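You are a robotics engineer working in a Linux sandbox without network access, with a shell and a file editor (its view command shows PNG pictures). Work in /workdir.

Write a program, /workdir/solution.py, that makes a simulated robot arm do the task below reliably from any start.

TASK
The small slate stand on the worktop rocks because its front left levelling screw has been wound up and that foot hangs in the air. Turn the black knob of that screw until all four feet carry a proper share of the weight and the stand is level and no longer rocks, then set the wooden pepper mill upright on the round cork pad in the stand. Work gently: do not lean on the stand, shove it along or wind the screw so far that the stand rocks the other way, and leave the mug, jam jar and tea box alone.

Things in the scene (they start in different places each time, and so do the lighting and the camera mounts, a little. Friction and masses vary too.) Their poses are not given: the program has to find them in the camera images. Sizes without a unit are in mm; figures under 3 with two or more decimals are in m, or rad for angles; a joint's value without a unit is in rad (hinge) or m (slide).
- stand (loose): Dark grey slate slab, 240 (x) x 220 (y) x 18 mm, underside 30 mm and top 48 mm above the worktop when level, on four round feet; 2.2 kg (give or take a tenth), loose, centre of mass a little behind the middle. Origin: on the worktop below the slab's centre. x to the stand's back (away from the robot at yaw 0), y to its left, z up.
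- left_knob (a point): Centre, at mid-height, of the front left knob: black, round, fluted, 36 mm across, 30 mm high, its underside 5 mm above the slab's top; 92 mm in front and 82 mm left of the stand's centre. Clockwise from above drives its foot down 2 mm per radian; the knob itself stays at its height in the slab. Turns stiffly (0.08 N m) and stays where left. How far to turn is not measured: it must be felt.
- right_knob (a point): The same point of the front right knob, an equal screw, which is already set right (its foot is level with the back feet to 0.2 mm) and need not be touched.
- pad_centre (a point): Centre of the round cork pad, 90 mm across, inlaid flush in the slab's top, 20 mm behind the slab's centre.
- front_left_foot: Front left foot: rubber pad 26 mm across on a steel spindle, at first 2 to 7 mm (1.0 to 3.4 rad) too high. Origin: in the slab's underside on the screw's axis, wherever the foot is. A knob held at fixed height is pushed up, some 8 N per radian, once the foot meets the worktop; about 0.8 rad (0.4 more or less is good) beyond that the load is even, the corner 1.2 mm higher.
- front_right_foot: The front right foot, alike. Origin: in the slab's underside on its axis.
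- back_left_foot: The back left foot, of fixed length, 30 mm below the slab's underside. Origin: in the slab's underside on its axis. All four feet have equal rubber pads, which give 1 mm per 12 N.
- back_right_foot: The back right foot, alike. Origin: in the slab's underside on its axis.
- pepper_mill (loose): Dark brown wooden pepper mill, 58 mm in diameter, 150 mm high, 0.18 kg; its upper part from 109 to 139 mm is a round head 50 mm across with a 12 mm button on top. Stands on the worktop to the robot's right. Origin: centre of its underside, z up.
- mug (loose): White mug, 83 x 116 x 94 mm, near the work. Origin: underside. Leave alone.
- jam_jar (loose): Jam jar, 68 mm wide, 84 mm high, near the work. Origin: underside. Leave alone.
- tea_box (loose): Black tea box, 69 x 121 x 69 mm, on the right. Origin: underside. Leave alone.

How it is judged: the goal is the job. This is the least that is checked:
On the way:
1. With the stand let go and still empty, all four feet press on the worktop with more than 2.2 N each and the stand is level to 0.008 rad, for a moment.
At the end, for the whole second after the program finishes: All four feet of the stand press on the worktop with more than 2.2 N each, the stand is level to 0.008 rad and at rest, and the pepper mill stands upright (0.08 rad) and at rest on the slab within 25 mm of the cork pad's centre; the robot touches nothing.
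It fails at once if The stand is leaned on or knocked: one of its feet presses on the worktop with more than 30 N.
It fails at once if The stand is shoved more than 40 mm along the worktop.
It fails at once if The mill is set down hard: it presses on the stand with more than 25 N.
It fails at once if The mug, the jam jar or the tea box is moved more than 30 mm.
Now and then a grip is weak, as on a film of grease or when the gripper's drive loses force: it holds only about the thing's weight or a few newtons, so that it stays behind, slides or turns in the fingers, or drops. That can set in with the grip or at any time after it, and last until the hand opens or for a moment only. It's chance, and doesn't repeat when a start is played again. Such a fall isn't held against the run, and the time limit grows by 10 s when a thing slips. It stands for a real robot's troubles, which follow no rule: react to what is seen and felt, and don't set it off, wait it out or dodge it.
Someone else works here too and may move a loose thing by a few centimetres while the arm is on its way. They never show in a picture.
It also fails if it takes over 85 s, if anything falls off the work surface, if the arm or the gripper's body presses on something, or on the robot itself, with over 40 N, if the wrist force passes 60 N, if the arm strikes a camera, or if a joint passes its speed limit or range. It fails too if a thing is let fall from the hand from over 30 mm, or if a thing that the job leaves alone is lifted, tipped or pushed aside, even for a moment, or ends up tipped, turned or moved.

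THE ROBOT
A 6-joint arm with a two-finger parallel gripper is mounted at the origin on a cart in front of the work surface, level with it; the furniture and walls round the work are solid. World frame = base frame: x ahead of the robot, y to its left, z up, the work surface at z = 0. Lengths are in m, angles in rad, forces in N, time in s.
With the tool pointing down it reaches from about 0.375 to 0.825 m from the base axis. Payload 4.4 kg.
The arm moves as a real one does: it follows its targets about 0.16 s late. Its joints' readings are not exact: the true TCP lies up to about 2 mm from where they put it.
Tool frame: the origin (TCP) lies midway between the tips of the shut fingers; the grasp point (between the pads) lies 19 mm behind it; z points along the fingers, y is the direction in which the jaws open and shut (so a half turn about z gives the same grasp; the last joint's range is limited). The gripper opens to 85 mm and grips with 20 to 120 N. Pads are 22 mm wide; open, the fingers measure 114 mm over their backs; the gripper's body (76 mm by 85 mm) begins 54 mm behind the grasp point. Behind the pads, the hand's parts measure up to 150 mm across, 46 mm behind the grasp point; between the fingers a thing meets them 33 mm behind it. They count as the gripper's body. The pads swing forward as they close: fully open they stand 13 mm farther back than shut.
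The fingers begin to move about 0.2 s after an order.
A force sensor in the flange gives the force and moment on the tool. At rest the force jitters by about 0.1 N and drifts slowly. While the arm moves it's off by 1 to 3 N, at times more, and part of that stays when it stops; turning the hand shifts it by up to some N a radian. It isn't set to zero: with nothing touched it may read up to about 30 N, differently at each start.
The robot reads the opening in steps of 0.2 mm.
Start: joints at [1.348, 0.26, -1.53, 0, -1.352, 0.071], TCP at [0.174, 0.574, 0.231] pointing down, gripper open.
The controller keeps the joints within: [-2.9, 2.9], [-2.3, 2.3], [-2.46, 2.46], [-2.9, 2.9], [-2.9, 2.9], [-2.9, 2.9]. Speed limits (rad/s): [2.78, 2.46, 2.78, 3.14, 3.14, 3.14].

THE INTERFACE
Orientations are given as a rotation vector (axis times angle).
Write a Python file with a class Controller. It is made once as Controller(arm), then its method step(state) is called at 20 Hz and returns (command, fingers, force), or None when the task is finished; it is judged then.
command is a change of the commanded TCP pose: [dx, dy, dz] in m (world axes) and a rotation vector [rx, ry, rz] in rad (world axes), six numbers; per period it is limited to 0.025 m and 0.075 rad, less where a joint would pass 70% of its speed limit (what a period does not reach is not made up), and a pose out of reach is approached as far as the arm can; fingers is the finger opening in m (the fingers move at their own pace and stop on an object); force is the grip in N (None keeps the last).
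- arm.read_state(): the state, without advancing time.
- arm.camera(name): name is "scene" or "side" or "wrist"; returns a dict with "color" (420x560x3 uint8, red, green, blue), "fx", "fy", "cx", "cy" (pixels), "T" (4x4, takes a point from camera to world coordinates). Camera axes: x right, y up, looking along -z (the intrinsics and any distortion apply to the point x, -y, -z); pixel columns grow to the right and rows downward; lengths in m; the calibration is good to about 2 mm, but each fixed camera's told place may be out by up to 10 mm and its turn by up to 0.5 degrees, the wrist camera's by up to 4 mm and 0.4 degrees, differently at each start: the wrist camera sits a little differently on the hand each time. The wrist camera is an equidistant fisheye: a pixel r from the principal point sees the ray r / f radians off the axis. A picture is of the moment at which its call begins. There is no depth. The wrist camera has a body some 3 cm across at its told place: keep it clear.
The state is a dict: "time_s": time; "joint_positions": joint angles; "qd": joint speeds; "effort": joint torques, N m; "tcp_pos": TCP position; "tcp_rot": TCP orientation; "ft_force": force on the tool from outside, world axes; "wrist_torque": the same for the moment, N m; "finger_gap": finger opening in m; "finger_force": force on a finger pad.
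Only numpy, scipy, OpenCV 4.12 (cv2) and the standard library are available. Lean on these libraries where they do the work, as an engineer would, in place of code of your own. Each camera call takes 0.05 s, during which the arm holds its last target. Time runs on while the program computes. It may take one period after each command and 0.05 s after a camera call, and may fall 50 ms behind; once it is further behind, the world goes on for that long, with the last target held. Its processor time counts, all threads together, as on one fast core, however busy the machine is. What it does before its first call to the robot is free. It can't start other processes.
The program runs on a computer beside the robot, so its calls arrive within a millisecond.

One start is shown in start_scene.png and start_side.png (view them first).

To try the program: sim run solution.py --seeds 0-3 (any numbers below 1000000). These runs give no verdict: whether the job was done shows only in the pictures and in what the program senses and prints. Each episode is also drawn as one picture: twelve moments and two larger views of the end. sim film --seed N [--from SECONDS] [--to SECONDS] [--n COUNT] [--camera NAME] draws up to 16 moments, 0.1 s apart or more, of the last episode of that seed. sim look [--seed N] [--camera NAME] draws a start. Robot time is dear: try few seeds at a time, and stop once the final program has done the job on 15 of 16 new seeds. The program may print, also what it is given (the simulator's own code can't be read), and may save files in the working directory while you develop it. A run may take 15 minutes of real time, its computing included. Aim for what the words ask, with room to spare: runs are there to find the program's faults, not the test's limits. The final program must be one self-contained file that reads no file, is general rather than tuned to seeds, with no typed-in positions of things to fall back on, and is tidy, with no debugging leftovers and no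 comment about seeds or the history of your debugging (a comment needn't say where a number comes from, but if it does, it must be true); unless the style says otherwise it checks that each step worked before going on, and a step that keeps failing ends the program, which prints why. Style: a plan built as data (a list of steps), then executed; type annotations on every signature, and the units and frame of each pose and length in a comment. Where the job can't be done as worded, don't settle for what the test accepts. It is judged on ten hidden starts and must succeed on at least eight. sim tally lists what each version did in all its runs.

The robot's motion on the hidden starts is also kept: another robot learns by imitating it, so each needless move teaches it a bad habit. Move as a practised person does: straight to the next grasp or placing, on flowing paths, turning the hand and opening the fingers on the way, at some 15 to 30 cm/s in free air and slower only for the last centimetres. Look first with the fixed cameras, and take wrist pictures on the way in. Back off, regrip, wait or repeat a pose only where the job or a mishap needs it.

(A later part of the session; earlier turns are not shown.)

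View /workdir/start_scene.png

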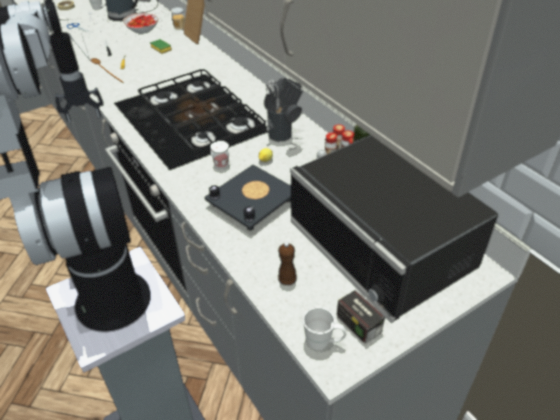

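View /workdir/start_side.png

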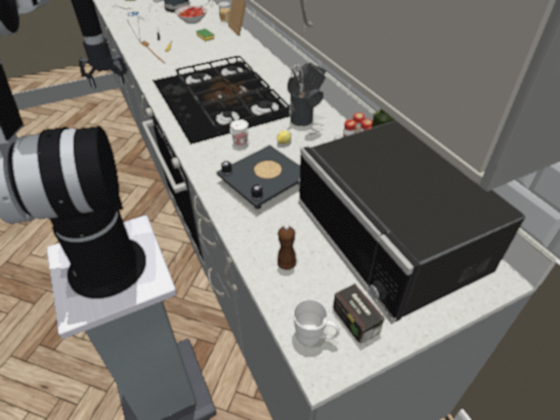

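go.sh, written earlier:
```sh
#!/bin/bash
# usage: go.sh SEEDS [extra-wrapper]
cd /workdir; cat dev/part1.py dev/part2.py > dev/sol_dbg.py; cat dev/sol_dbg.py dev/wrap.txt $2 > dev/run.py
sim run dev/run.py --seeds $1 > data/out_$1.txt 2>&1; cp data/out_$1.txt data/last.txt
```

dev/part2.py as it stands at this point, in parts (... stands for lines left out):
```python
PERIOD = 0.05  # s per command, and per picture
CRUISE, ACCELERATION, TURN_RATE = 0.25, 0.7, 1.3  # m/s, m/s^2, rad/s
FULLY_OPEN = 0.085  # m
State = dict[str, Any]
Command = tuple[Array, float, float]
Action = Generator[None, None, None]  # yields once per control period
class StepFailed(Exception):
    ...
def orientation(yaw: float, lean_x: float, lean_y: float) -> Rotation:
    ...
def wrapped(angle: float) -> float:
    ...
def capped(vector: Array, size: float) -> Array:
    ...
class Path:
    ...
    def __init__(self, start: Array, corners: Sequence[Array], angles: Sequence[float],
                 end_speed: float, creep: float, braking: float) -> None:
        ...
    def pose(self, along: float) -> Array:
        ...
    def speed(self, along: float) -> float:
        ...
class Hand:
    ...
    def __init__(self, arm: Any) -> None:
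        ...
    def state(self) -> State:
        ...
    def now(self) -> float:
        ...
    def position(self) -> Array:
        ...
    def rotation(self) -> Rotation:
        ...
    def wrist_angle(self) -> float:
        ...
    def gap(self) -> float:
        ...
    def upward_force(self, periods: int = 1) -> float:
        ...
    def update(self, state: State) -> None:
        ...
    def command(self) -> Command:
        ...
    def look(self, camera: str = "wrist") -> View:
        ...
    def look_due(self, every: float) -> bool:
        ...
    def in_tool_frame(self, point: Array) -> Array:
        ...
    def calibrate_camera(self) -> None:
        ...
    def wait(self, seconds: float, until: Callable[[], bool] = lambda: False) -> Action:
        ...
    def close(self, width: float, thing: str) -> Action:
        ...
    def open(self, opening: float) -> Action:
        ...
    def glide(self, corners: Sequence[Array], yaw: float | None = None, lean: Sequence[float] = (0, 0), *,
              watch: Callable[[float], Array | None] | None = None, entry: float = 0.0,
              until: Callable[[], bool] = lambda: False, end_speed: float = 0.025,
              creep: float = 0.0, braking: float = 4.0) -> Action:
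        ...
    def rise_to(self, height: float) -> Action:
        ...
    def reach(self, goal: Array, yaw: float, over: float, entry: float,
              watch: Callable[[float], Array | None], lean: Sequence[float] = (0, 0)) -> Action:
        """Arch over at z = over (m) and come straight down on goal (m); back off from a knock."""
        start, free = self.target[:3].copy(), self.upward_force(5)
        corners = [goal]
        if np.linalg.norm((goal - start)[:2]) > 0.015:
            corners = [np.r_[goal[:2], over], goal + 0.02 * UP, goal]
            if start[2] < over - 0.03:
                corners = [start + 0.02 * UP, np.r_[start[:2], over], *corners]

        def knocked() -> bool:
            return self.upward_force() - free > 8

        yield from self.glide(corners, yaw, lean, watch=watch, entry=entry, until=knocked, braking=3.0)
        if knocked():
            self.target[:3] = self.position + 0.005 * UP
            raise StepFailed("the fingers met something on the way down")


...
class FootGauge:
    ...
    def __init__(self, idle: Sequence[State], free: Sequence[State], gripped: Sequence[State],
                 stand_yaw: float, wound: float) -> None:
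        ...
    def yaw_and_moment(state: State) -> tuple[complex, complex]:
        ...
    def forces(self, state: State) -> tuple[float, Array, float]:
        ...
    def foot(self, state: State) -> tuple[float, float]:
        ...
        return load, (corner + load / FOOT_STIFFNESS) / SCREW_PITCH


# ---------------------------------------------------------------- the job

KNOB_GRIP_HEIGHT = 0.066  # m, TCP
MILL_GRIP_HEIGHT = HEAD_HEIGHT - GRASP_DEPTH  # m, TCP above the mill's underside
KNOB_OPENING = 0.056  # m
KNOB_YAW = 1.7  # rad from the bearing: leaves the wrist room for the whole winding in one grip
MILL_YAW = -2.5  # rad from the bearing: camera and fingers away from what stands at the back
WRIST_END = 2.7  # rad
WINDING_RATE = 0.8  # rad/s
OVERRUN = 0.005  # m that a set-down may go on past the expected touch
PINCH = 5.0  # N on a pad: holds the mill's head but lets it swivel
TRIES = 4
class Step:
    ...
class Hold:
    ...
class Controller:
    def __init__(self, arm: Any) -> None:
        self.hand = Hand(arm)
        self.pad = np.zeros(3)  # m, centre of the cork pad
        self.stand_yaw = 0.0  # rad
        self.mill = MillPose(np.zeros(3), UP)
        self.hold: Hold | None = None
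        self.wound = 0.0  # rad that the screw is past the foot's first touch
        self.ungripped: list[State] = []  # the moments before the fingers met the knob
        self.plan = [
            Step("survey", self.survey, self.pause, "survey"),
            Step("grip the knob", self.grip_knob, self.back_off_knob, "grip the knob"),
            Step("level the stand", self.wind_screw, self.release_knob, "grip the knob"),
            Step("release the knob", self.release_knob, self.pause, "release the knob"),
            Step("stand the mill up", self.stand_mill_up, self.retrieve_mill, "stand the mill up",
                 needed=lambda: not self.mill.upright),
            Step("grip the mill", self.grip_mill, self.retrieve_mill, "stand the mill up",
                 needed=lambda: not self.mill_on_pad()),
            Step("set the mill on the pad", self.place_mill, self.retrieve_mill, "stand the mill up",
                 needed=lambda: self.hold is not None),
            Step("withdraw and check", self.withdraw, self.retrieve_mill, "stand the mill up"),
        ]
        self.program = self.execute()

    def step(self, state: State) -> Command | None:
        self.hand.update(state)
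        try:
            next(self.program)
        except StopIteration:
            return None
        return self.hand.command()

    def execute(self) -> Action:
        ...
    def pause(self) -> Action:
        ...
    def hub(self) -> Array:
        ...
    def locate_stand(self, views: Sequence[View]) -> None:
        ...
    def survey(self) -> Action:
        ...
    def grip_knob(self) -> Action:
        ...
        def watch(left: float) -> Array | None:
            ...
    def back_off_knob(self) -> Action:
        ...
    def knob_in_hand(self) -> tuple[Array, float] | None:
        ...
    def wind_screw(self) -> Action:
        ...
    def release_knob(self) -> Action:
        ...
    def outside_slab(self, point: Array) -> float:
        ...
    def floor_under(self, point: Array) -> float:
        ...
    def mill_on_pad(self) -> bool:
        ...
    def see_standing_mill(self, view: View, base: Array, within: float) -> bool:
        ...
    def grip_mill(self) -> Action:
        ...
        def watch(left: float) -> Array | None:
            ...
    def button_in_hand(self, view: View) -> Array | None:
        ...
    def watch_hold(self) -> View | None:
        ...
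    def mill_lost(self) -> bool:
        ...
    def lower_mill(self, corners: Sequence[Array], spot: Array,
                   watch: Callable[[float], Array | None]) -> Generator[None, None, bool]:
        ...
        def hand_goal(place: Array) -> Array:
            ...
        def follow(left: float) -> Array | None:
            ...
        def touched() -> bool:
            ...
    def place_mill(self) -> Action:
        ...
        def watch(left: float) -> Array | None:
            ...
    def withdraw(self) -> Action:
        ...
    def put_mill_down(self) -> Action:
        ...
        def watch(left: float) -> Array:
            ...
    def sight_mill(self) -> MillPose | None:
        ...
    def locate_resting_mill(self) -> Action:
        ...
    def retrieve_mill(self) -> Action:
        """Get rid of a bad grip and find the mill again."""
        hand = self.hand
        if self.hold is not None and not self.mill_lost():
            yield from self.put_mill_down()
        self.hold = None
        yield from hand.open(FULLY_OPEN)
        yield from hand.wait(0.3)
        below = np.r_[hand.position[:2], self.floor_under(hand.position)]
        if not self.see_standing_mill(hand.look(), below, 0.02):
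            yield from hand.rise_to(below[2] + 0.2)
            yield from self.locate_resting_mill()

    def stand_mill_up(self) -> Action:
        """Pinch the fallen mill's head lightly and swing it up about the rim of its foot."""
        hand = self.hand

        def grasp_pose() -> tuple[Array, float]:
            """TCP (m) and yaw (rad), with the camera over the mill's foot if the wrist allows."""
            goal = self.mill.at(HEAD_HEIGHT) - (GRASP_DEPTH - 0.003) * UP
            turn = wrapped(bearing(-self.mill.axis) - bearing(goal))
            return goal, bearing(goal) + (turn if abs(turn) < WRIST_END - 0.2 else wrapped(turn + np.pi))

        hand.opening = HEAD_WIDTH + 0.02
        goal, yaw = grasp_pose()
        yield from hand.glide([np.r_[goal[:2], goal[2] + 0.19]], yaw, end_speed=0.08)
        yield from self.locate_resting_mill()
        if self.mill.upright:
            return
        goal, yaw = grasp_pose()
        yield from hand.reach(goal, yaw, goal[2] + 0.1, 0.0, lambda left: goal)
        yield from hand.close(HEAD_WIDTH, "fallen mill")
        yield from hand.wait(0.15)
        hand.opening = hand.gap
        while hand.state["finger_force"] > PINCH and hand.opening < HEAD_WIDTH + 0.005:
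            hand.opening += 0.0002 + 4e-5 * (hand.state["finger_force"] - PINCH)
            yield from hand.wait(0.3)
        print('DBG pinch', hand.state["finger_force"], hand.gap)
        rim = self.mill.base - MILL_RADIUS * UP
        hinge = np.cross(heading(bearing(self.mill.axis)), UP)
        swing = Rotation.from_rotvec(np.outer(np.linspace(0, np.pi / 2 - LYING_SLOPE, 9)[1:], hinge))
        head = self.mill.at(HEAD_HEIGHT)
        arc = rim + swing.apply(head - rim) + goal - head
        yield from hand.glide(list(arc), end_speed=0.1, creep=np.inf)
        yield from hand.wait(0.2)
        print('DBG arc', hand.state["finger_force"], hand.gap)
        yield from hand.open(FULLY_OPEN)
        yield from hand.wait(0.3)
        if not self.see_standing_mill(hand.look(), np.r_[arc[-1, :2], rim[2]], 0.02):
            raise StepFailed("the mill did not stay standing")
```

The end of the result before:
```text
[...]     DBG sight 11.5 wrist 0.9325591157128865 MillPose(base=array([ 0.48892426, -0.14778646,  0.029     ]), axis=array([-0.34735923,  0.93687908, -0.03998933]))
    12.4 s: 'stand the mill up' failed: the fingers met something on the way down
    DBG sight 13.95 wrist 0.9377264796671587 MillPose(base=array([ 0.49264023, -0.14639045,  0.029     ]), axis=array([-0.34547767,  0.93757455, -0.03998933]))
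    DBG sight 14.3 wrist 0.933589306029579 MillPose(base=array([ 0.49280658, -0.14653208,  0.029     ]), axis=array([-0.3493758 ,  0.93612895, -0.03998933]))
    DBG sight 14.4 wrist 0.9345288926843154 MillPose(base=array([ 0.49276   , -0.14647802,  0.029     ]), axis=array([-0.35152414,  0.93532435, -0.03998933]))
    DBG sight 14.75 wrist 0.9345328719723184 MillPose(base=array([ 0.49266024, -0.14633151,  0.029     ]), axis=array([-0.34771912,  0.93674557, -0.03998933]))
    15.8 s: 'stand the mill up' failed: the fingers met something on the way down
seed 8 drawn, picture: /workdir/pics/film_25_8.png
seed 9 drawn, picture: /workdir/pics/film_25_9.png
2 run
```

```bash
cd /workdir; sim film --seed 8 --from 9 --to 16 --n 16 --camera side; sim film --seed 9 --from 7.5 --to 10 --n 8 --camera wrist
```

View /workdir/pics/film_25_9.png

```text
picture: /workdir/pics/part_0_8.png
picture: /workdir/pics/part_1_9.png
```

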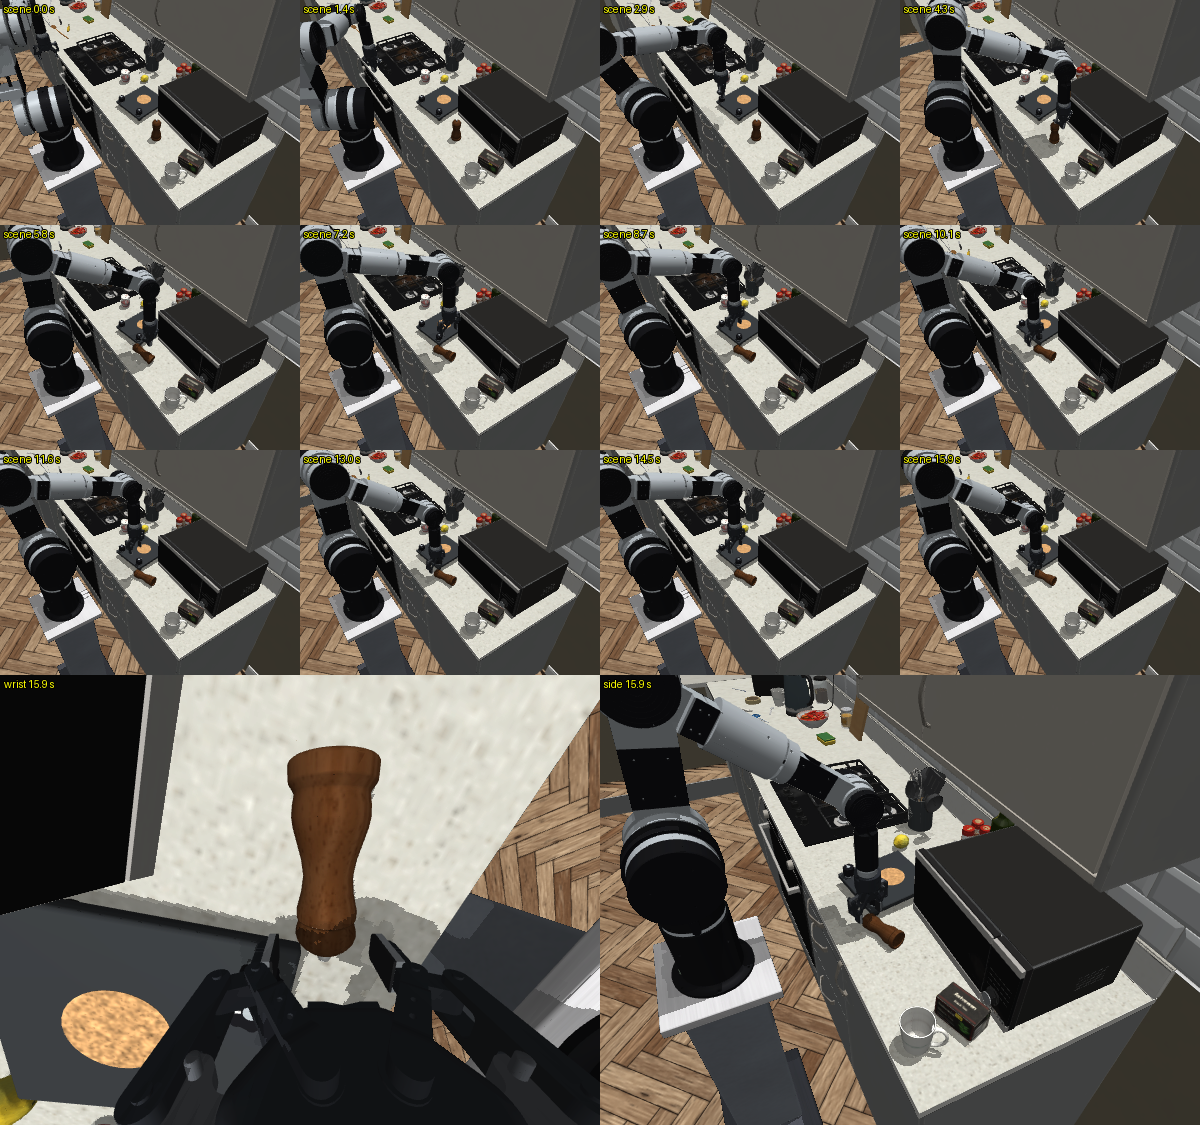

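```bash
cd /workdir; python3 - <<'E'
s=open('dev/part2.py').read()
def rep(a,b):
    global s
    assert s.count(a)>=1,a
    s=s.replace(a,b)
rep("watch: Callable[[float], Array | None], lean: Sequence[float] = (0, 0)) -> Action:","watch: Callable[[float], Array | None] | None = None, lean: Sequence[float] = (0, 0),\n              braking: float = 3.0) -> Action:")
rep("until=knocked, braking=3.0)","until=knocked, braking=braking)")
a=s.index('            Step("stand the mill up"'); b=s.index("        ]\n        self.program")
s=s[:a]+'''            Step("pull the mill clear", self.pull_mill_clear, self.retrieve_mill, "pull the mill clear",
                 needed=lambda: not self.mill.upright and not self.fingers_fit(HEAD_HEIGHT)),
            Step("stand the mill up", self.stand_mill_up, self.retrieve_mill, "pull the mill clear",
                 needed=lambda: not self.mill.upright),
            Step("grip the mill", self.grip_mill, self.retrieve_mill, "pull the mill clear",
                 needed=lambda: not self.mill_on_pad()),
            Step("set the mill on the pad", self.place_mill, self.retrieve_mill, "pull the mill clear",
                 needed=lambda: self.hold is not None),
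            Step("withdraw and check", self.withdraw, self.retrieve_mill, "pull the mill clear"),
'''+s[b:]
a=s.index("            yield from hand.rise_to(below[2] + 0.2)"); b=s.index("        yield from hand.wait(0.15)")
s=s[:a]+'''            yield from self.inspect_mill()

    def inspect_mill(self) -> Action:
        """Find the mill from above, and if it has fallen over, look again from right over it."""
        hand = self.hand
        yield from hand.rise_to(self.floor_under(hand.position) + 0.2)
        yield from self.locate_resting_mill()
        if not self.mill.upright:
            goal, yaw = self.lying_grasp(HEAD_HEIGHT)
            if np.linalg.norm((goal - hand.position)[:2]) > 0.05 or abs(yaw - hand.target[3]) > 0.5:
                yield from hand.glide([goal + 0.19 * UP], yaw, end_speed=0.08)
                yield from self.locate_resting_mill()

    def lying_grasp(self, height: float) -> tuple[Array, float]:
        """TCP (m) and yaw (rad) to grip the lying mill height (m) from its underside.

        The camera goes over the mill's foot if the wrist allows.
        """
        goal = self.mill.at(height) - (GRASP_DEPTH - 0.003) * UP
        turn = wrapped(bearing(-self.mill.axis) - bearing(goal))
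        return goal, bearing(goal) + (turn if abs(turn) < WRIST_END else wrapped(turn + np.pi))

    def fingers_fit(self, height: float) -> bool:
        """Whether the fingers miss the slab when they grip the lying mill at height (m)."""
        goal, yaw = self.lying_grasp(height)
        backs = [goal + along * heading(yaw) + across * heading(yaw + np.pi / 2)
                 for along in (-0.015, 0.015) for across in (-0.055, 0.055)]
        return goal[2] > SLAB_TOP or min(map(self.outside_slab, backs)) > 0.01

    def grip_lying_mill(self, height: float) -> Action:
        if not self.fingers_fit(height):
            raise StepFailed("the mill lies too close to the stand for the fingers")
        goal, yaw = self.lying_grasp(height)
        self.hand.opening = LYING_OPENING
        yield from self.hand.reach(goal, yaw, goal[2] + 0.1, 0.0, braking=1.2)
        yield from self.hand.close(HEAD_WIDTH, "fallen mill")

    def pull_mill_clear(self) -> Action:
        """Take the fallen mill by its body and draw it away from the stand."""
        hand = self.hand
        yield from self.grip_lying_mill(0.04)
        start = hand.target[:3].copy()
        end = start + 0.06 * heading(bearing(start - self.pad))
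        yield from hand.glide([start + 0.01 * UP, end + 0.01 * UP, end + 0.001 * UP])
        yield from hand.open(LYING_OPENING)
        yield from self.inspect_mill()
        if not self.mill.upright and not self.fingers_fit(HEAD_HEIGHT):
            raise StepFailed("the mill's head is still close to the stand")

    def stand_mill_up(self) -> Action:
        """Pinch the fallen mill's head lightly and swing it up about the rim of its foot."""
        hand = self.hand
        yield from self.grip_lying_mill(HEAD_HEIGHT)
'''+s[b:]
rep("swing.apply(head - rim) + goal - head","swing.apply(head - rim) + hand.target[:3] - head")
rep("KNOB_OPENING = 0.056  # m","KNOB_OPENING, LYING_OPENING = 0.056, 0.072  # m")
open('dev/part2.py','w').write(s)
E
cat > dev/x3.txt <<'E'

_C2 = Controller
class Controller(_C2):
    # fault injection: ease the fingers to a few newtons, on the knob and on the mill, until the hand opens
    def __init__(self, arm):
        super().__init__(arm); self._n = 0; self._t = None; self._was = False; self._g = None; self._done = set()
    def step(self, state):
        out = super().step(state)
        if out is None: return None
        held = out[1] == 0.0 and (state['finger_force'] > 5 or self._was)
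        if held and not self._was: self._t = state['time_s']; self._g = None
        self._was = held
        kind = 'knob' if self.hold is None else 'mill'
        if self._g is not None and out[1] != 0.0: self._g = None
        k = (1e4 * self.stand_yaw) % 1
        if held and kind not in self._done and state['time_s'] - self._t > (KNOB_T if kind == 'knob' else MILL_T) * (0.3 + 1.4 * k):
            self._done.add(kind); self._g = state['finger_gap'] + 0.0005; self._k = kind; print('INJECT', kind, state['time_s'], state['tcp_pos'].round(3))
        if self._g is not None and held:
            want = 2.0 if self._k == 'knob' else 0.8
            self._g += float(np.clip(1.2e-5 * (state['finger_force'] - want), -2e-5, 1.5e-4))
            return out[0], self._g, out[2]
        return out
KNOB_T, MILL_T = 1.2, 0.9
E
dev/go.sh 9-9 dev/x2.txt; grep -v 'DBG carry' data/last.txt; dev/go.sh 10-12 dev/x3.txt;  grep -vE 'DBG g' data/last.txt;  python3 dev/ev.py data/last.txt | grep over-w
```

```text
seed 9: ran (30.45 s)
  peaks (forces smoothed over 0.04 s; joint_speed as a share of its limit): {'wrist_N': 16.69, 'joint_speed': 0.41}; upsets: ['pepper_mill was moved 22 mm at 3.6 s']
  printed:
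    5.7 s: 'topple' failed: toppled on purpose
    DBG sight 6.95 wrist 0.9410129709697344 MillPose(base=array([ 0.48397536, -0.14897895,  0.029     ]), axis=array([-0.32445749,  0.9450546 , -0.03998933]))
    DBG sight 7.3 wrist 0.9347645198868364 MillPose(base=array([ 0.48438683, -0.1490017 ,  0.029     ]), axis=array([-0.3276414 ,  0.94395549, -0.03998933]))
    DBG sight 8.05 wrist 0.9345889910935903 MillPose(base=array([ 0.48376227, -0.1486685 ,  0.029     ]), axis=array([-0.33381355,  0.94179051, -0.03998933]))
    DBG sight 8.4 wrist 0.9356247358782928 MillPose(base=array([ 0.48398322, -0.14990533,  0.029     ]), axis=array([-0.33323169,  0.94199655, -0.03998933]))
    8.4 s: 'stand the mill up' failed: the mill lies too close to the stand for the fingers
    DBG sight 8.75 wrist 0.9345254857786539 MillPose(base=array([ 0.48367107, -0.1491852 ,  0.029     ]), axis=array([-0.33145335,  0.94262375, -0.03998933]))
    DBG sight 9.1 wrist 0.9338347959325811 MillPose(base=array([ 0.48341853, -0.14942935,  0.029     ]), axis=array([-0.32807274,  0.94380566, -0.03998933]))
    DBG sight 13.95 wrist 0.9362022269034005 MillPose(base=array([ 0.44945325, -0.20547416,  0.029     ]), axis=array([-0.32062812,  0.94636064, -0.03998933]))
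    DBG sight 14.3 wrist 0.9312007715801318 MillPose(base=array([ 0.4520402 , -0.20511193,  0.029     ]), axis=array([-0.31887663,  0.94695224, -0.03998933]))
    DBG sight 14.95 wrist 0.9295795354307557 MillPose(base=array([ 0.45152395, -0.20568983,  0.029     ]), axis=array([-0.31955684,  0.94672292, -0.03998933]))
    DBG sight 15.3 wrist 0.9301668080294034 MillPose(base=array([ 0.45170565, -0.20638585,  0.029     ]), axis=array([-0.32354881,  0.94536608, -0.03998933]))
    DBG pinch 3.7002015608595684 0.04848
    DBG arc 0.2953994542053806 0.04848
    DBG touch -0.0008409142842615291
    DBG final [0.58417981 0.10730265 0.048     ] [0.58326756 0.10571941 0.048     ]
    29.1 s: the stand is level and the mill is on its pad
    LOG /workdir/data/r_1799216239915741464
seed 9 drawn, picture: /workdir/pics/film_26_9.png
1 run
seed 10: ran (25.75 s)
  peaks (forces smoothed over 0.04 s; joint_speed as a share of its limit): {'wrist_N': 18.12, 'joint_speed': 0.38}
  printed:
    DBG slip 0.01 0.001 [-0.    0.01 -0.  ]
    DBG slip 0.19 0.0 [-0.02 -0.03 -0.  ]
    DBG slip 0.43 0.0 [-0.01 -0.05 -0.  ]
    DBG slip 0.67 -0.002 [-0.03 -0.08 -0.  ]
    INJECT knob 4.85 [0.453 0.193 0.066]
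    DBG slip 0.91 0.008 [-0.02 -0.09 -0.  ]
    DBG slip 1.15 0.241 [-0.43 -0.15 -0.  ]
    5.5 s: 'level the stand' failed: the knob slips in the fingers
    DBG slip 0.01 0.006 [0.01 0.1  0.  ]
    DBG slip 0.19 0.006 [ 0.03 -0.01  0.  ]
    DBG slip 0.43 0.005 [ 0.06 -0.06  0.  ]
    DBG slip 0.67 0.005 [ 0.02 -0.05  0.  ]
    DBG slip 0.91 0.006 [-0.03 -0.06  0.  ]
    DBG slip 1.14 0.003 [-0.08 -0.09  0.  ]
    DBG end [0.24 0.21] 1.2 0.97
    DBG carry 12.75 [ 0.4395 -0.1796  0.1061] [  1.1  -0.3 -40. ] 0.04728 18.5
    DBG carry 12.95 [ 0.4306 -0.1769  0.1202] [  1.2  -0.4 -40. ] 0.04704 21.0
    DBG carry 13.15 [ 0.4367 -0.1776  0.1622] [  1.6  -0.4 -40. ] 0.04704 21.0
    DBG carry 13.35 [ 0.4382 -0.1535  0.1895] [  1.1  -0.3 -40. ] 0.04704 21.0
    INJECT mill 13.5 [ 0.444 -0.118  0.206]
    DBG carry 13.55 [ 0.4448 -0.1061  0.2089] [  1.2  -0.3 -40. ] 0.04704 21.0
    DBG carry 13.75 [ 0.4463 -0.0558  0.2128] [  0.8  -0.3 -40. ] 0.047760000000000004 9.8
    13.9 s: 'set the mill on the pad' failed: the mill slips in the fingers
    DBG carry 13.95 [ 0.4551 -0.0082  0.2128] [  1.6  -0.3 -40. ] 0.04824 4.2
    DBG carry 14.15 [0.4743 0.0229 0.2119] [  2.9  -0.3 -40. ] 0.04848 2.2
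    DBG carry 14.35 [0.4948 0.0424 0.2097] [  0.7  -0.7 -40. ] 0.04848 1.5
    DBG carry 14.55 [0.529 0.073 0.201] None 0.04848 0.0
    DBG carry 14.75 [0.5438 0.0884 0.1791] None 0.04848 0.0
    DBG carry 14.95 [0.5507 0.0947 0.1713] None 0.04848 0.0
    DBG carry 15.15 [0.5541 0.0972 0.1664] None 0.04848 0.0
    DBG carry 15.35 [0.5549 0.0981 0.1606] None 0.04848 0.0
    DBG carry 15.55 [0.5557 0.0986 0.1588] None 0.04848 0.0
    DBG carry 15.75 [0.5564 0.0989 0.1584] None 0.04848 0.0
    DBG carry 15.95 [0.5568 0.099  0.1574] None 0.04824 0.0
    DBG carry 16.15 [0.5557 0.0988 0.1553] None 0.04824 0.0
    DBG carry 16.35 [0.5549 0.0986 0.1536] None 0.04824 0.0
    DBG carry 16.55 [0.555  0.0987 0.1526] None 0.04824 0.0
    DBG carry 16.75 [0.5548 0.099  0.1514] None 0.04824 0.0
    DBG carry 16.95 [0.5548 0.099  0.1504] None 0.04824 0.0
    DBG sight 18.35 wrist 0.8956022944550669 MillPose(base=array([0.48679102, 0.05880377, 0.048     ]), axis=array([0., 0., 1.]))
    DBG sight 18.7 wrist 0.8973575016379122 MillPose(base=array([0.48685134, 0.05882717, 0.048     ]), axis=array([0., 0., 1.]))
    DBG carry 21.0 [0.4871 0.0576 0.1538] [  1.  -0. -40.] 0.0468 19.7
    DBG carry 21.2 [0.4801 0.0562 0.1679] [  1.2  -0.1 -40. ] 0.0468 20.9
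    DBG carry 21.4 [0.488  0.0578 0.2026] [  1.1  -0.1 -40. ] 0.0468 21.0
    DBG carry 21.6 [0.5019 0.063  0.2172] [  0.8  -0.1 -40. ] 0.0468 21.0
    DBG carry 21.8 [0.5315 0.081  0.2101] [  1.  -0. -40.] 0.0468 21.0
    DBG carry 22.0 [0.5482 0.0917 0.1856] [  0.8  -0.1 -40. ] 0.0468 20.9
    DBG carry 22.2 [0.5564 0.0964 0.1723] [  1.1  -0.1 -40. ] 0.0468 21.0
    DBG carry 22.4 [0.5612 0.099  0.1697] [  1.1  -0.  -40. ] 0.0468 21.0
    DBG carry 22.6 [0.5604 0.0993 0.1635] [  1.1  -0.  -40. ] 0.0468 21.0
    DBG carry 22.8 [0.5577 0.0988 0.1575] [  1.1  -0.  -40. ] 0.0468 20.9
    DBG carry 23.0 [0.5582 0.099  0.1567] [  1.1  -0.  -40. ] 0.0468 21.0
    DBG carry 23.2 [0.5583 0.099  0.1555] [  1.1  -0.  -40. ] 0.0468 21.0
    DBG carry 23.4 [0.5581 0.0989 0.1542] [  1.1  -0.  -40. ] 0.0468 21.0
    DBG touch 2.9925187406854015e-05
    DBG final [0.55895495 0.10081949 0.048     ] [0.55790515 0.09871069 0.048     ]
    24.4 s: the stand is level and the mill is on its pad
    LOG /workdir/data/r_1799216360837281926
seed 11: ran (27.7 s)
  peaks (forces smoothed over 0.04 s; joint_speed as a share of its limit): {'wrist_N': 27.21, 'joint_speed': 0.39}
  printed:
    DBG slip 0.02 0.003 [-0.03 -0.    0.  ]
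    DBG slip 0.19 0.006 [-0.1  0.   0. ]
    DBG slip 0.43 0.004 [-0.13  0.04  0.  ]
    DBG slip 0.67 -0.0 [-0.07  0.04  0.  ]
    DBG slip 0.91 0.007 [-0.11  0.02  0.  ]
    DBG slip 1.15 0.005 [-0.21  0.04  0.  ]
    INJECT knob 5.5 [0.462 0.231 0.066]
    DBG slip 1.39 0.006 [-0.27  0.08  0.  ]
    DBG slip 1.63 0.195 [-1.7   0.17  0.01]
    6.0 s: 'level the stand' failed: the knob slips in the fingers
    DBG slip 0.01 0.005 [0.03 0.07 0.  ]
    DBG slip 0.19 0.003 [ 0.02 -0.07  0.  ]
    DBG slip 0.43 0.004 [-0.1  -0.22 -0.  ]
    DBG slip 0.67 0.007 [-0.04 -0.16  0.  ]
    DBG slip 0.91 0.007 [-0.15 -0.19 -0.  ]
    DBG slip 1.15 0.001 [-0.17 -0.18 -0.  ]
    DBG slip 1.39 0.007 [-0.23 -0.24 -0.  ]
    DBG slip 1.62 0.005 [-0.3  -0.24 -0.  ]
    DBG end [0.98 0.9  0.94 0.95 0.93 0.95 0.91 0.91] 1.73 0.81
    DBG carry 14.7 [ 0.4307 -0.2819  0.1052] [ -0.1   0.  -40. ] 0.048 20.3
    DBG carry 14.9 [ 0.4233 -0.2779  0.1211] [  0.   0. -40.] 0.048 21.0
    DBG carry 15.1 [ 0.4288 -0.2799  0.1609] [  0.8   0.1 -40. ] 0.048 21.0
    DBG carry 15.3 [ 0.4344 -0.2554  0.1892] [  0.4   0.1 -40. ] 0.048 21.0
    DBG carry 15.5 [ 0.4354 -0.2061  0.204 ] [  0.    0.2 -40. ] 0.048 21.0
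    DBG carry 15.7 [ 0.4354 -0.1558  0.2103] [ -0.    0.1 -40. ] 0.048 21.0
    DBG carry 15.9 [ 0.4358 -0.1054  0.2128] [  0.1   0.1 -40. ] 0.048 21.0
    INJECT mill 16.0 [ 0.437 -0.078  0.214]
    DBG carry 16.1 [ 0.4398 -0.0552  0.2149] [  0.6   0.1 -40. ] 0.048 21.0
    DBG carry 16.3 [ 0.4446 -0.0063  0.214 ] [  0.9   0.1 -40. ] 0.04872 8.1
    16.4 s: 'set the mill on the pad' failed: the mill slips in the fingers
    DBG carry 16.5 [0.4625 0.0391 0.2154] [ -0.1   0.1 -40. ] 0.0492 4.0
    DBG carry 16.7 [0.4845 0.0676 0.2107] [ -0.9   1.1 -40. ] 0.04944 2.5
    DBG carry 16.9 [0.5066 0.0859 0.2069] [ -0.7   0.1 -40. ] 0.04944 1.9
    DBG carry 17.1 [0.5324 0.108  0.1905] [  0.5   0.2 -40. ] 0.04968 1.6
    DBG carry 17.3 [0.5383 0.1145 0.1719] [  5.1   0.7 -40. ] 0.04968 1.5
    DBG carry 17.5 [0.5417 0.1171 0.1688] [  5.2  -1.1 -40. ] 0.04968 1.2
    DBG carry 17.7 [0.5441 0.1185 0.1702] None 0.04968 0.0
    DBG carry 17.9 [0.5446 0.119  0.1662] None 0.04968 0.0
    DBG carry 18.1 [0.5451 0.1193 0.1645] None 0.04968 0.0
    DBG carry 18.3 [0.5458 0.1195 0.1645] None 0.04968 0.0
    DBG carry 18.5 [0.5462 0.1197 0.1638] None 0.04944 0.0
    DBG carry 18.7 [0.5442 0.1191 0.1606] None 0.04944 0.0
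    DBG carry 18.9 [0.5441 0.1191 0.1596] None 0.04944 0.0
    DBG carry 19.1 [0.5442 0.1191 0.1587] None 0.04944 0.0
    DBG carry 19.3 [0.5441 0.1191 0.1575] None 0.04944 0.0
    DBG sight 20.75 wrist 0.8796665458499456 MillPose(base=array([0.5261048 , 0.09611826, 0.048     ]), axis=array([0., 0., 1.]))
    DBG sight 21.1 wrist 0.8856679505371985 MillPose(base=array([0.52616462, 0.09594014, 0.048     ]), axis=array([0., 0., 1.]))
    DBG carry 23.15 [0.5271 0.0946 0.1534] [  0.4  -0.1 -40. ] 0.048 19.3
    DBG carry 23.35 [0.5205 0.0929 0.1674] [  0.4  -0.2 -40. ] 0.048 21.0
    DBG carry 23.55 [0.5284 0.095  0.2034] [  1.3  -0.2 -40. ] 0.048 21.0
    DBG carry 23.75 [0.5346 0.0995 0.2147] [  0.8  -0.2 -40. ] 0.048 21.0
    DBG carry 23.95 [0.5415 0.1134 0.1982] [  0.7  -0.3 -40. ] 0.048 21.0
    DBG carry 24.15 [0.5453 0.1185 0.1753] [  0.6  -0.2 -40. ] 0.048 21.0
    DBG carry 24.35 [0.5469 0.1204 0.1671] [  0.9  -0.1 -40. ] 0.048 21.0
    DBG carry 24.55 [0.5474 0.1206 0.1626] [  1.1  -0.2 -40. ] 0.048 21.0
    DBG carry 24.75 [0.547  0.1205 0.1582] [  0.9  -0.1 -40. ] 0.048 21.0
    DBG carry 24.95 [0.5467 0.1204 0.1562] [  0.8  -0.1 -40. ] 0.048 21.0
    DBG carry 25.15 [0.547  0.1205 0.1556] [  0.8  -0.1 -40. ] 0.048 21.0
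    DBG carry 25.35 [0.5468 0.1209 0.1542] [  0.8  -0.2 -40. ] 0.048 21.0
    DBG touch 0.0002776668255272535
    DBG final [0.54965668 0.126043   0.048     ] [0.54689535 0.12091174 0.048     ]
    26.4 s: the stand is level and the mill is on its pad
    LOG /workdir/data/r_1799216360897295201
seed 12: stopped at 54.33 s: the program stopped with an error, or used up its computing time (54.33 s, 0.12 s of it while the program computed)
  peaks (forces smoothed over 0.04 s; joint_speed as a share of its limit): {'wrist_N': 16.63, 'joint_speed': 0.44}
  printed:
    DBG slip 0.01 0.001 [-0.  0.  0.]
    DBG slip 0.19 0.002 [-0.01  0.    0.  ]
    DBG slip 0.43 0.0 [-0.03 -0.03  0.  ]
    DBG slip 0.67 -0.0 [-0.07 -0.04  0.  ]
    INJECT knob 4.8 [0.459 0.274 0.066]
    DBG slip 0.91 0.0 [-0.08 -0.04  0.  ]
    DBG slip 1.15 0.199 [-0.47 -0.08  0.  ]
    5.3 s: 'level the stand' failed: the knob slips in the fingers
    DBG slip 0.01 -0.001 [-0.04  0.11  0.  ]
    DBG slip 0.19 0.004 [0.03 0.04 0.  ]
    DBG slip 0.43 0.003 [0.1  0.01 0.  ]
    DBG slip 0.67 0.004 [ 0.1 -0.   0. ]
    DBG slip 0.91 0.004 [0.07 0.   0.  ]
    DBG slip 1.15 0.004 [0.05 0.03 0.  ]
    DBG slip 1.39 0.003 [0.06 0.01 0.  ]
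    DBG slip 1.63 0.002 [ 0.01 -0.02  0.  ]
    DBG end [0.81 0.8 ] 1.76 0.94
    DBG carry 13.85 [ 0.4763 -0.2807  0.106 ] [  1.3   0.4 -40. ] 0.04752 18.7
    DBG carry 14.05 [ 0.4682 -0.2767  0.1194] [  1.1   0.2 -40. ] 0.04752 21.1
    DBG carry 14.25 [ 0.4742 -0.2789  0.1593] [  1.7   0.5 -40. ] 0.04752 21.1
    DBG carry 14.45 [ 0.4798 -0.2552  0.188 ] [  1.6   0.5 -40. ] 0.04752 21.1
    DBG carry 14.65 [ 0.4807 -0.206   0.2027] [  1.1   0.4 -40. ] 0.04752 21.1
    INJECT mill 14.75 [ 0.481 -0.179  0.207]
    DBG carry 14.85 [ 0.4806 -0.1558  0.2096] [  1.2   0.4 -40. ] 0.04752 21.1
    DBG carry 15.05 [ 0.4806 -0.1055  0.2124] [  1.5   0.5 -40. ] 0.04824 6.4
    15.2 s: 'set the mill on the pad' failed: the mill slips in the fingers
    DBG carry 15.25 [ 0.4814 -0.0559  0.2143] [  1.1   0.3 -40. ] 0.04872 2.9
    DBG carry 15.45 [ 0.4817 -0.036   0.2073] [  3.8   0.4 -40. ] 0.048960000000000004 1.9
    DBG carry 15.65 [ 0.4787 -0.0361  0.1713] [ 17.1  -3.6 -40.1] 0.048960000000000004 0.0
    DBG carry 15.85 [ 0.4738 -0.0362  0.1444] None 0.048960000000000004 0.0
    DBG carry 16.05 [ 0.4754 -0.0361  0.1454] None 0.048960000000000004 0.0
    DBG carry 16.25 [ 0.4795 -0.0361  0.1455] None 0.048960000000000004 0.0
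    DBG carry 16.45 [ 0.481  -0.0361  0.1437] None 0.048960000000000004 0.0
    DBG carry 16.65 [ 0.4779 -0.0361  0.1375] None 0.04872 0.0
    DBG carry 16.85 [ 0.4779 -0.0361  0.1358] None 0.04872 0.0
    DBG carry 17.05 [ 0.478  -0.0361  0.1353] None 0.04872 0.0
    DBG carry 17.25 [ 0.4779 -0.0361  0.1342] None 0.04872 0.0
    DBG carry 17.45 [ 0.4777 -0.0361  0.1327] None 0.04872 0.0
    DBG carry 17.65 [ 0.4778 -0.0361  0.1319] None 0.04872 0.0
    DBG carry 17.85 [ 0.4778 -0.0361  0.131 ] None 0.04872 0.0
    DBG carry 18.05 [ 0.4778 -0.0361  0.1299] None 0.04872 0.0
    DBG sight 19.35 wrist 0.9351149942181678 MillPose(base=array([ 0.46942051, -0.06830052,  0.029     ]), axis=array([-0.43176791, -0.90109784, -0.03998933]))
    DBG sight 19.7 wrist 0.9331362612612613 MillPose(base=array([ 0.46930765, -0.06772757,  0.029     ]), axis=array([-0.4290047 , -0.90241665, -0.03998933]))
    DBG sight 23.15 wrist 0.9386846639862149 MillPose(base=array([ 0.47022941, -0.06794856,  0.029     ]), axis=array([-0.42921964, -0.90231444, -0.03998933]))
    DBG sight 23.5 wrist 0.9340552547549632 MillPose(base=array([ 0.47073073, -0.06796408,  0.029     ]), axis=array([-0.43158442, -0.90118574, -0.03998933]))
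    DBG pinch 3.7213083961978555 0.04848
    DBG arc 0.2466973569971742 0.04848
    29.7 s: 'stand the mill up' failed: the mill did not stay standing
    DBG sight 30.7 wrist 0.9347708894878706 MillPose(base=array([ 0.46350876, -0.07820999,  0.029     ]), axis=array([ 0.48638848,  0.87282707, -0.03998933]))
    DBG sight 31.05 wrist 0.9345687811831789 MillPose(base=array([ 0.46359003, -0.07844572,  0.029     ]), axis=array([ 0.48689294,  0.87254577, -0.03998933]))
    DBG sight 34.17 wrist 0.9347117971958646 MillPose(base=array([ 0.46396023, -0.07701341,  0.029     ]), axis=array([ 0.4897673 ,  0.87093561, -0.03998933]))
    DBG sight 34.58 wrist 0.9328041603941426 MillPose(base=array([ 0.46366208, -0.07758942,  0.029     ]), axis=array([ 0.48809581,  0.87187346, -0.03998933]))
    DBG sight 39.42 wrist 0.9391447368421053 MillPose(base=array([ 0.44519864, -0.13197624,  0.029     ]), axis=array([ 0.498343  ,  0.86605722, -0.03998933]))
    DBG sight 39.77 wrist 0.9386581469648563 MillPose(base=array([ 0.44474857, -0.13344977,  0.029     ]), axis=array([ 0.49597273,  0.8674168 , -0.03998933]))
    DBG sight 40.42 wrist 0.9339849837087406 MillPose(base=array([ 0.44482664, -0.13289702,  0.029     ]), axis=array([ 0.49093187,  0.8702797 , -0.03998933]))
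    DBG sight 40.77 wrist 0.9341053212020954 MillPose(base=array([ 0.44370969, -0.13333377,  0.029     ]), axis=array([ 0.49808336,  0.86620657, -0.03998933]))
    DBG pinch 4.680585995083675 0.04824
    DBG arc 8.631294540318777 0.04824
    46.7 s: 'stand the mill up' failed: the mill did not stay standing
    DBG carry 49.77 [ 0.4477 -0.1516  0.1061]Traceback (most recent call last):
      File "/workdir/dev/run.py", line 1118, in step
        out = super().step(state)
      File "/workdir/dev/run.py", line 1109, in step
        if out is None: _pk.dump(self._arm.pics, open(self._name + '.pic', 'wb')); print('LOG', self._name)
                        ~~~~~~~~^^^^^^^^^^^^^^^^^^^^^^^^^^^^^^^^^^^^^^^^^^^^^^^^^
    OSError: [Errno 27] File too large
     [  1.9   0.5 -40. ] 0.048 18.8
    DBG carry 49.98 [ 0.4386 -0.1494  0.1203] [  1.7   0.5 -40. ] 0.047760000000000004 21.1
    DBG carry 50.17 [ 0.4451 -0.1498  0.1613] [  2.8   0.7 -40. ] 0.047760000000000004 21.1
    DBG carry 50.38 [ 0.4462 -0.1248  0.1874] [  2.2   0.6 -40. ] 0.047760000000000004 21.1
    DBG carry 50.58 [ 0.4522 -0.077   0.2064] [  2.1   0.6 -40. ] 0.047760000000000004 21.1
    DBG carry 50.77 [ 0.4524 -0.0266  0.2118] [  2.2   0.5 -40. ] 0.047760000000000004 21.1
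    DBG carry 50.98 [0.4526 0.0227 0.2119] [  2.1   0.6 -40. ] 0.047760000000000004 21.1
    DBG carry 51.17 [0.4664 0.0702 0.2144] [  2.7   0.6 -40. ] 0.047760000000000004 21.1
    DBG carry 51.38 [0.4911 0.1116 0.2125] [  2.5   0.7 -40. ] 0.047760000000000004 21.1
    DBG carry 51.58 [0.5235 0.1441 0.2023] [  2.5   0.7 -40. ] 0.047760000000000004 21.1
    DBG carry 51.77 [0.5398 0.16   0.1826] [  2.1   0.5 -40. ] 0.047760000000000004 21.1
    DBG carry 51.98 [0.5474 0.166  0.1733] [  2.    0.5 -40. ] 0.047760000000000004 21.1
    DBG carry 52.17 [0.5546 0.169  0.1664] [  2.5   0.6 -40. ] 0.047760000000000004 21.1
    DBG carry 52.38 [0.5558 0.1703 0.1618] [  2.3   0.6 -40. ] 0.047760000000000004 21.1
    DBG carry 52.58 [0.557  0.1713 0.1616] [  2.1   0.5 -40. ] 0.047760000000000004 21.1
    DBG carry 52.77 [0.5545 0.1705 0.1577] [  2.1   0.5 -40. ] 0.047760000000000004 21.1
    DBG carry 52.98 [0.554  0.1703 0.1553] [  2.2   0.5 -40. ] 0.047760000000000004 21.1
    DBG carry 53.17 [0.5541 0.1703 0.1545] [  2.2   0.5 -40. ] 0.047760000000000004 21.1
    DBG touch -0.00037236848621785557
    DBG final [0.55542845 0.17093363 0.048     ] [0.5540348  0.17006745 0.048     ]
    54.3 s: the stand is level and the mill is on its pad
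seed 10 drawn, picture: /workdir/pics/film_29_10.png
seed 11 drawn, picture: /workdir/pics/film_29_11.png
seed 12 drawn, picture: /workdir/pics/film_29_12.png
3 run
10  ran (25.75 s) over-wound L,R, yaw err [ 0.329 -0.069  0.011] turn 1.178 maxside 17.72 maxpush 2.42 |  {'wrist_N': 18.12, 'joint_speed': 0.38}
11  ran (27.7 s) over-wound L,R, yaw err [0.14  0.089 0.013] turn 1.713 maxside 20.76 maxpush 14.0 |  {'wrist_N': 27.21, 'joint_speed': 0.39}
```

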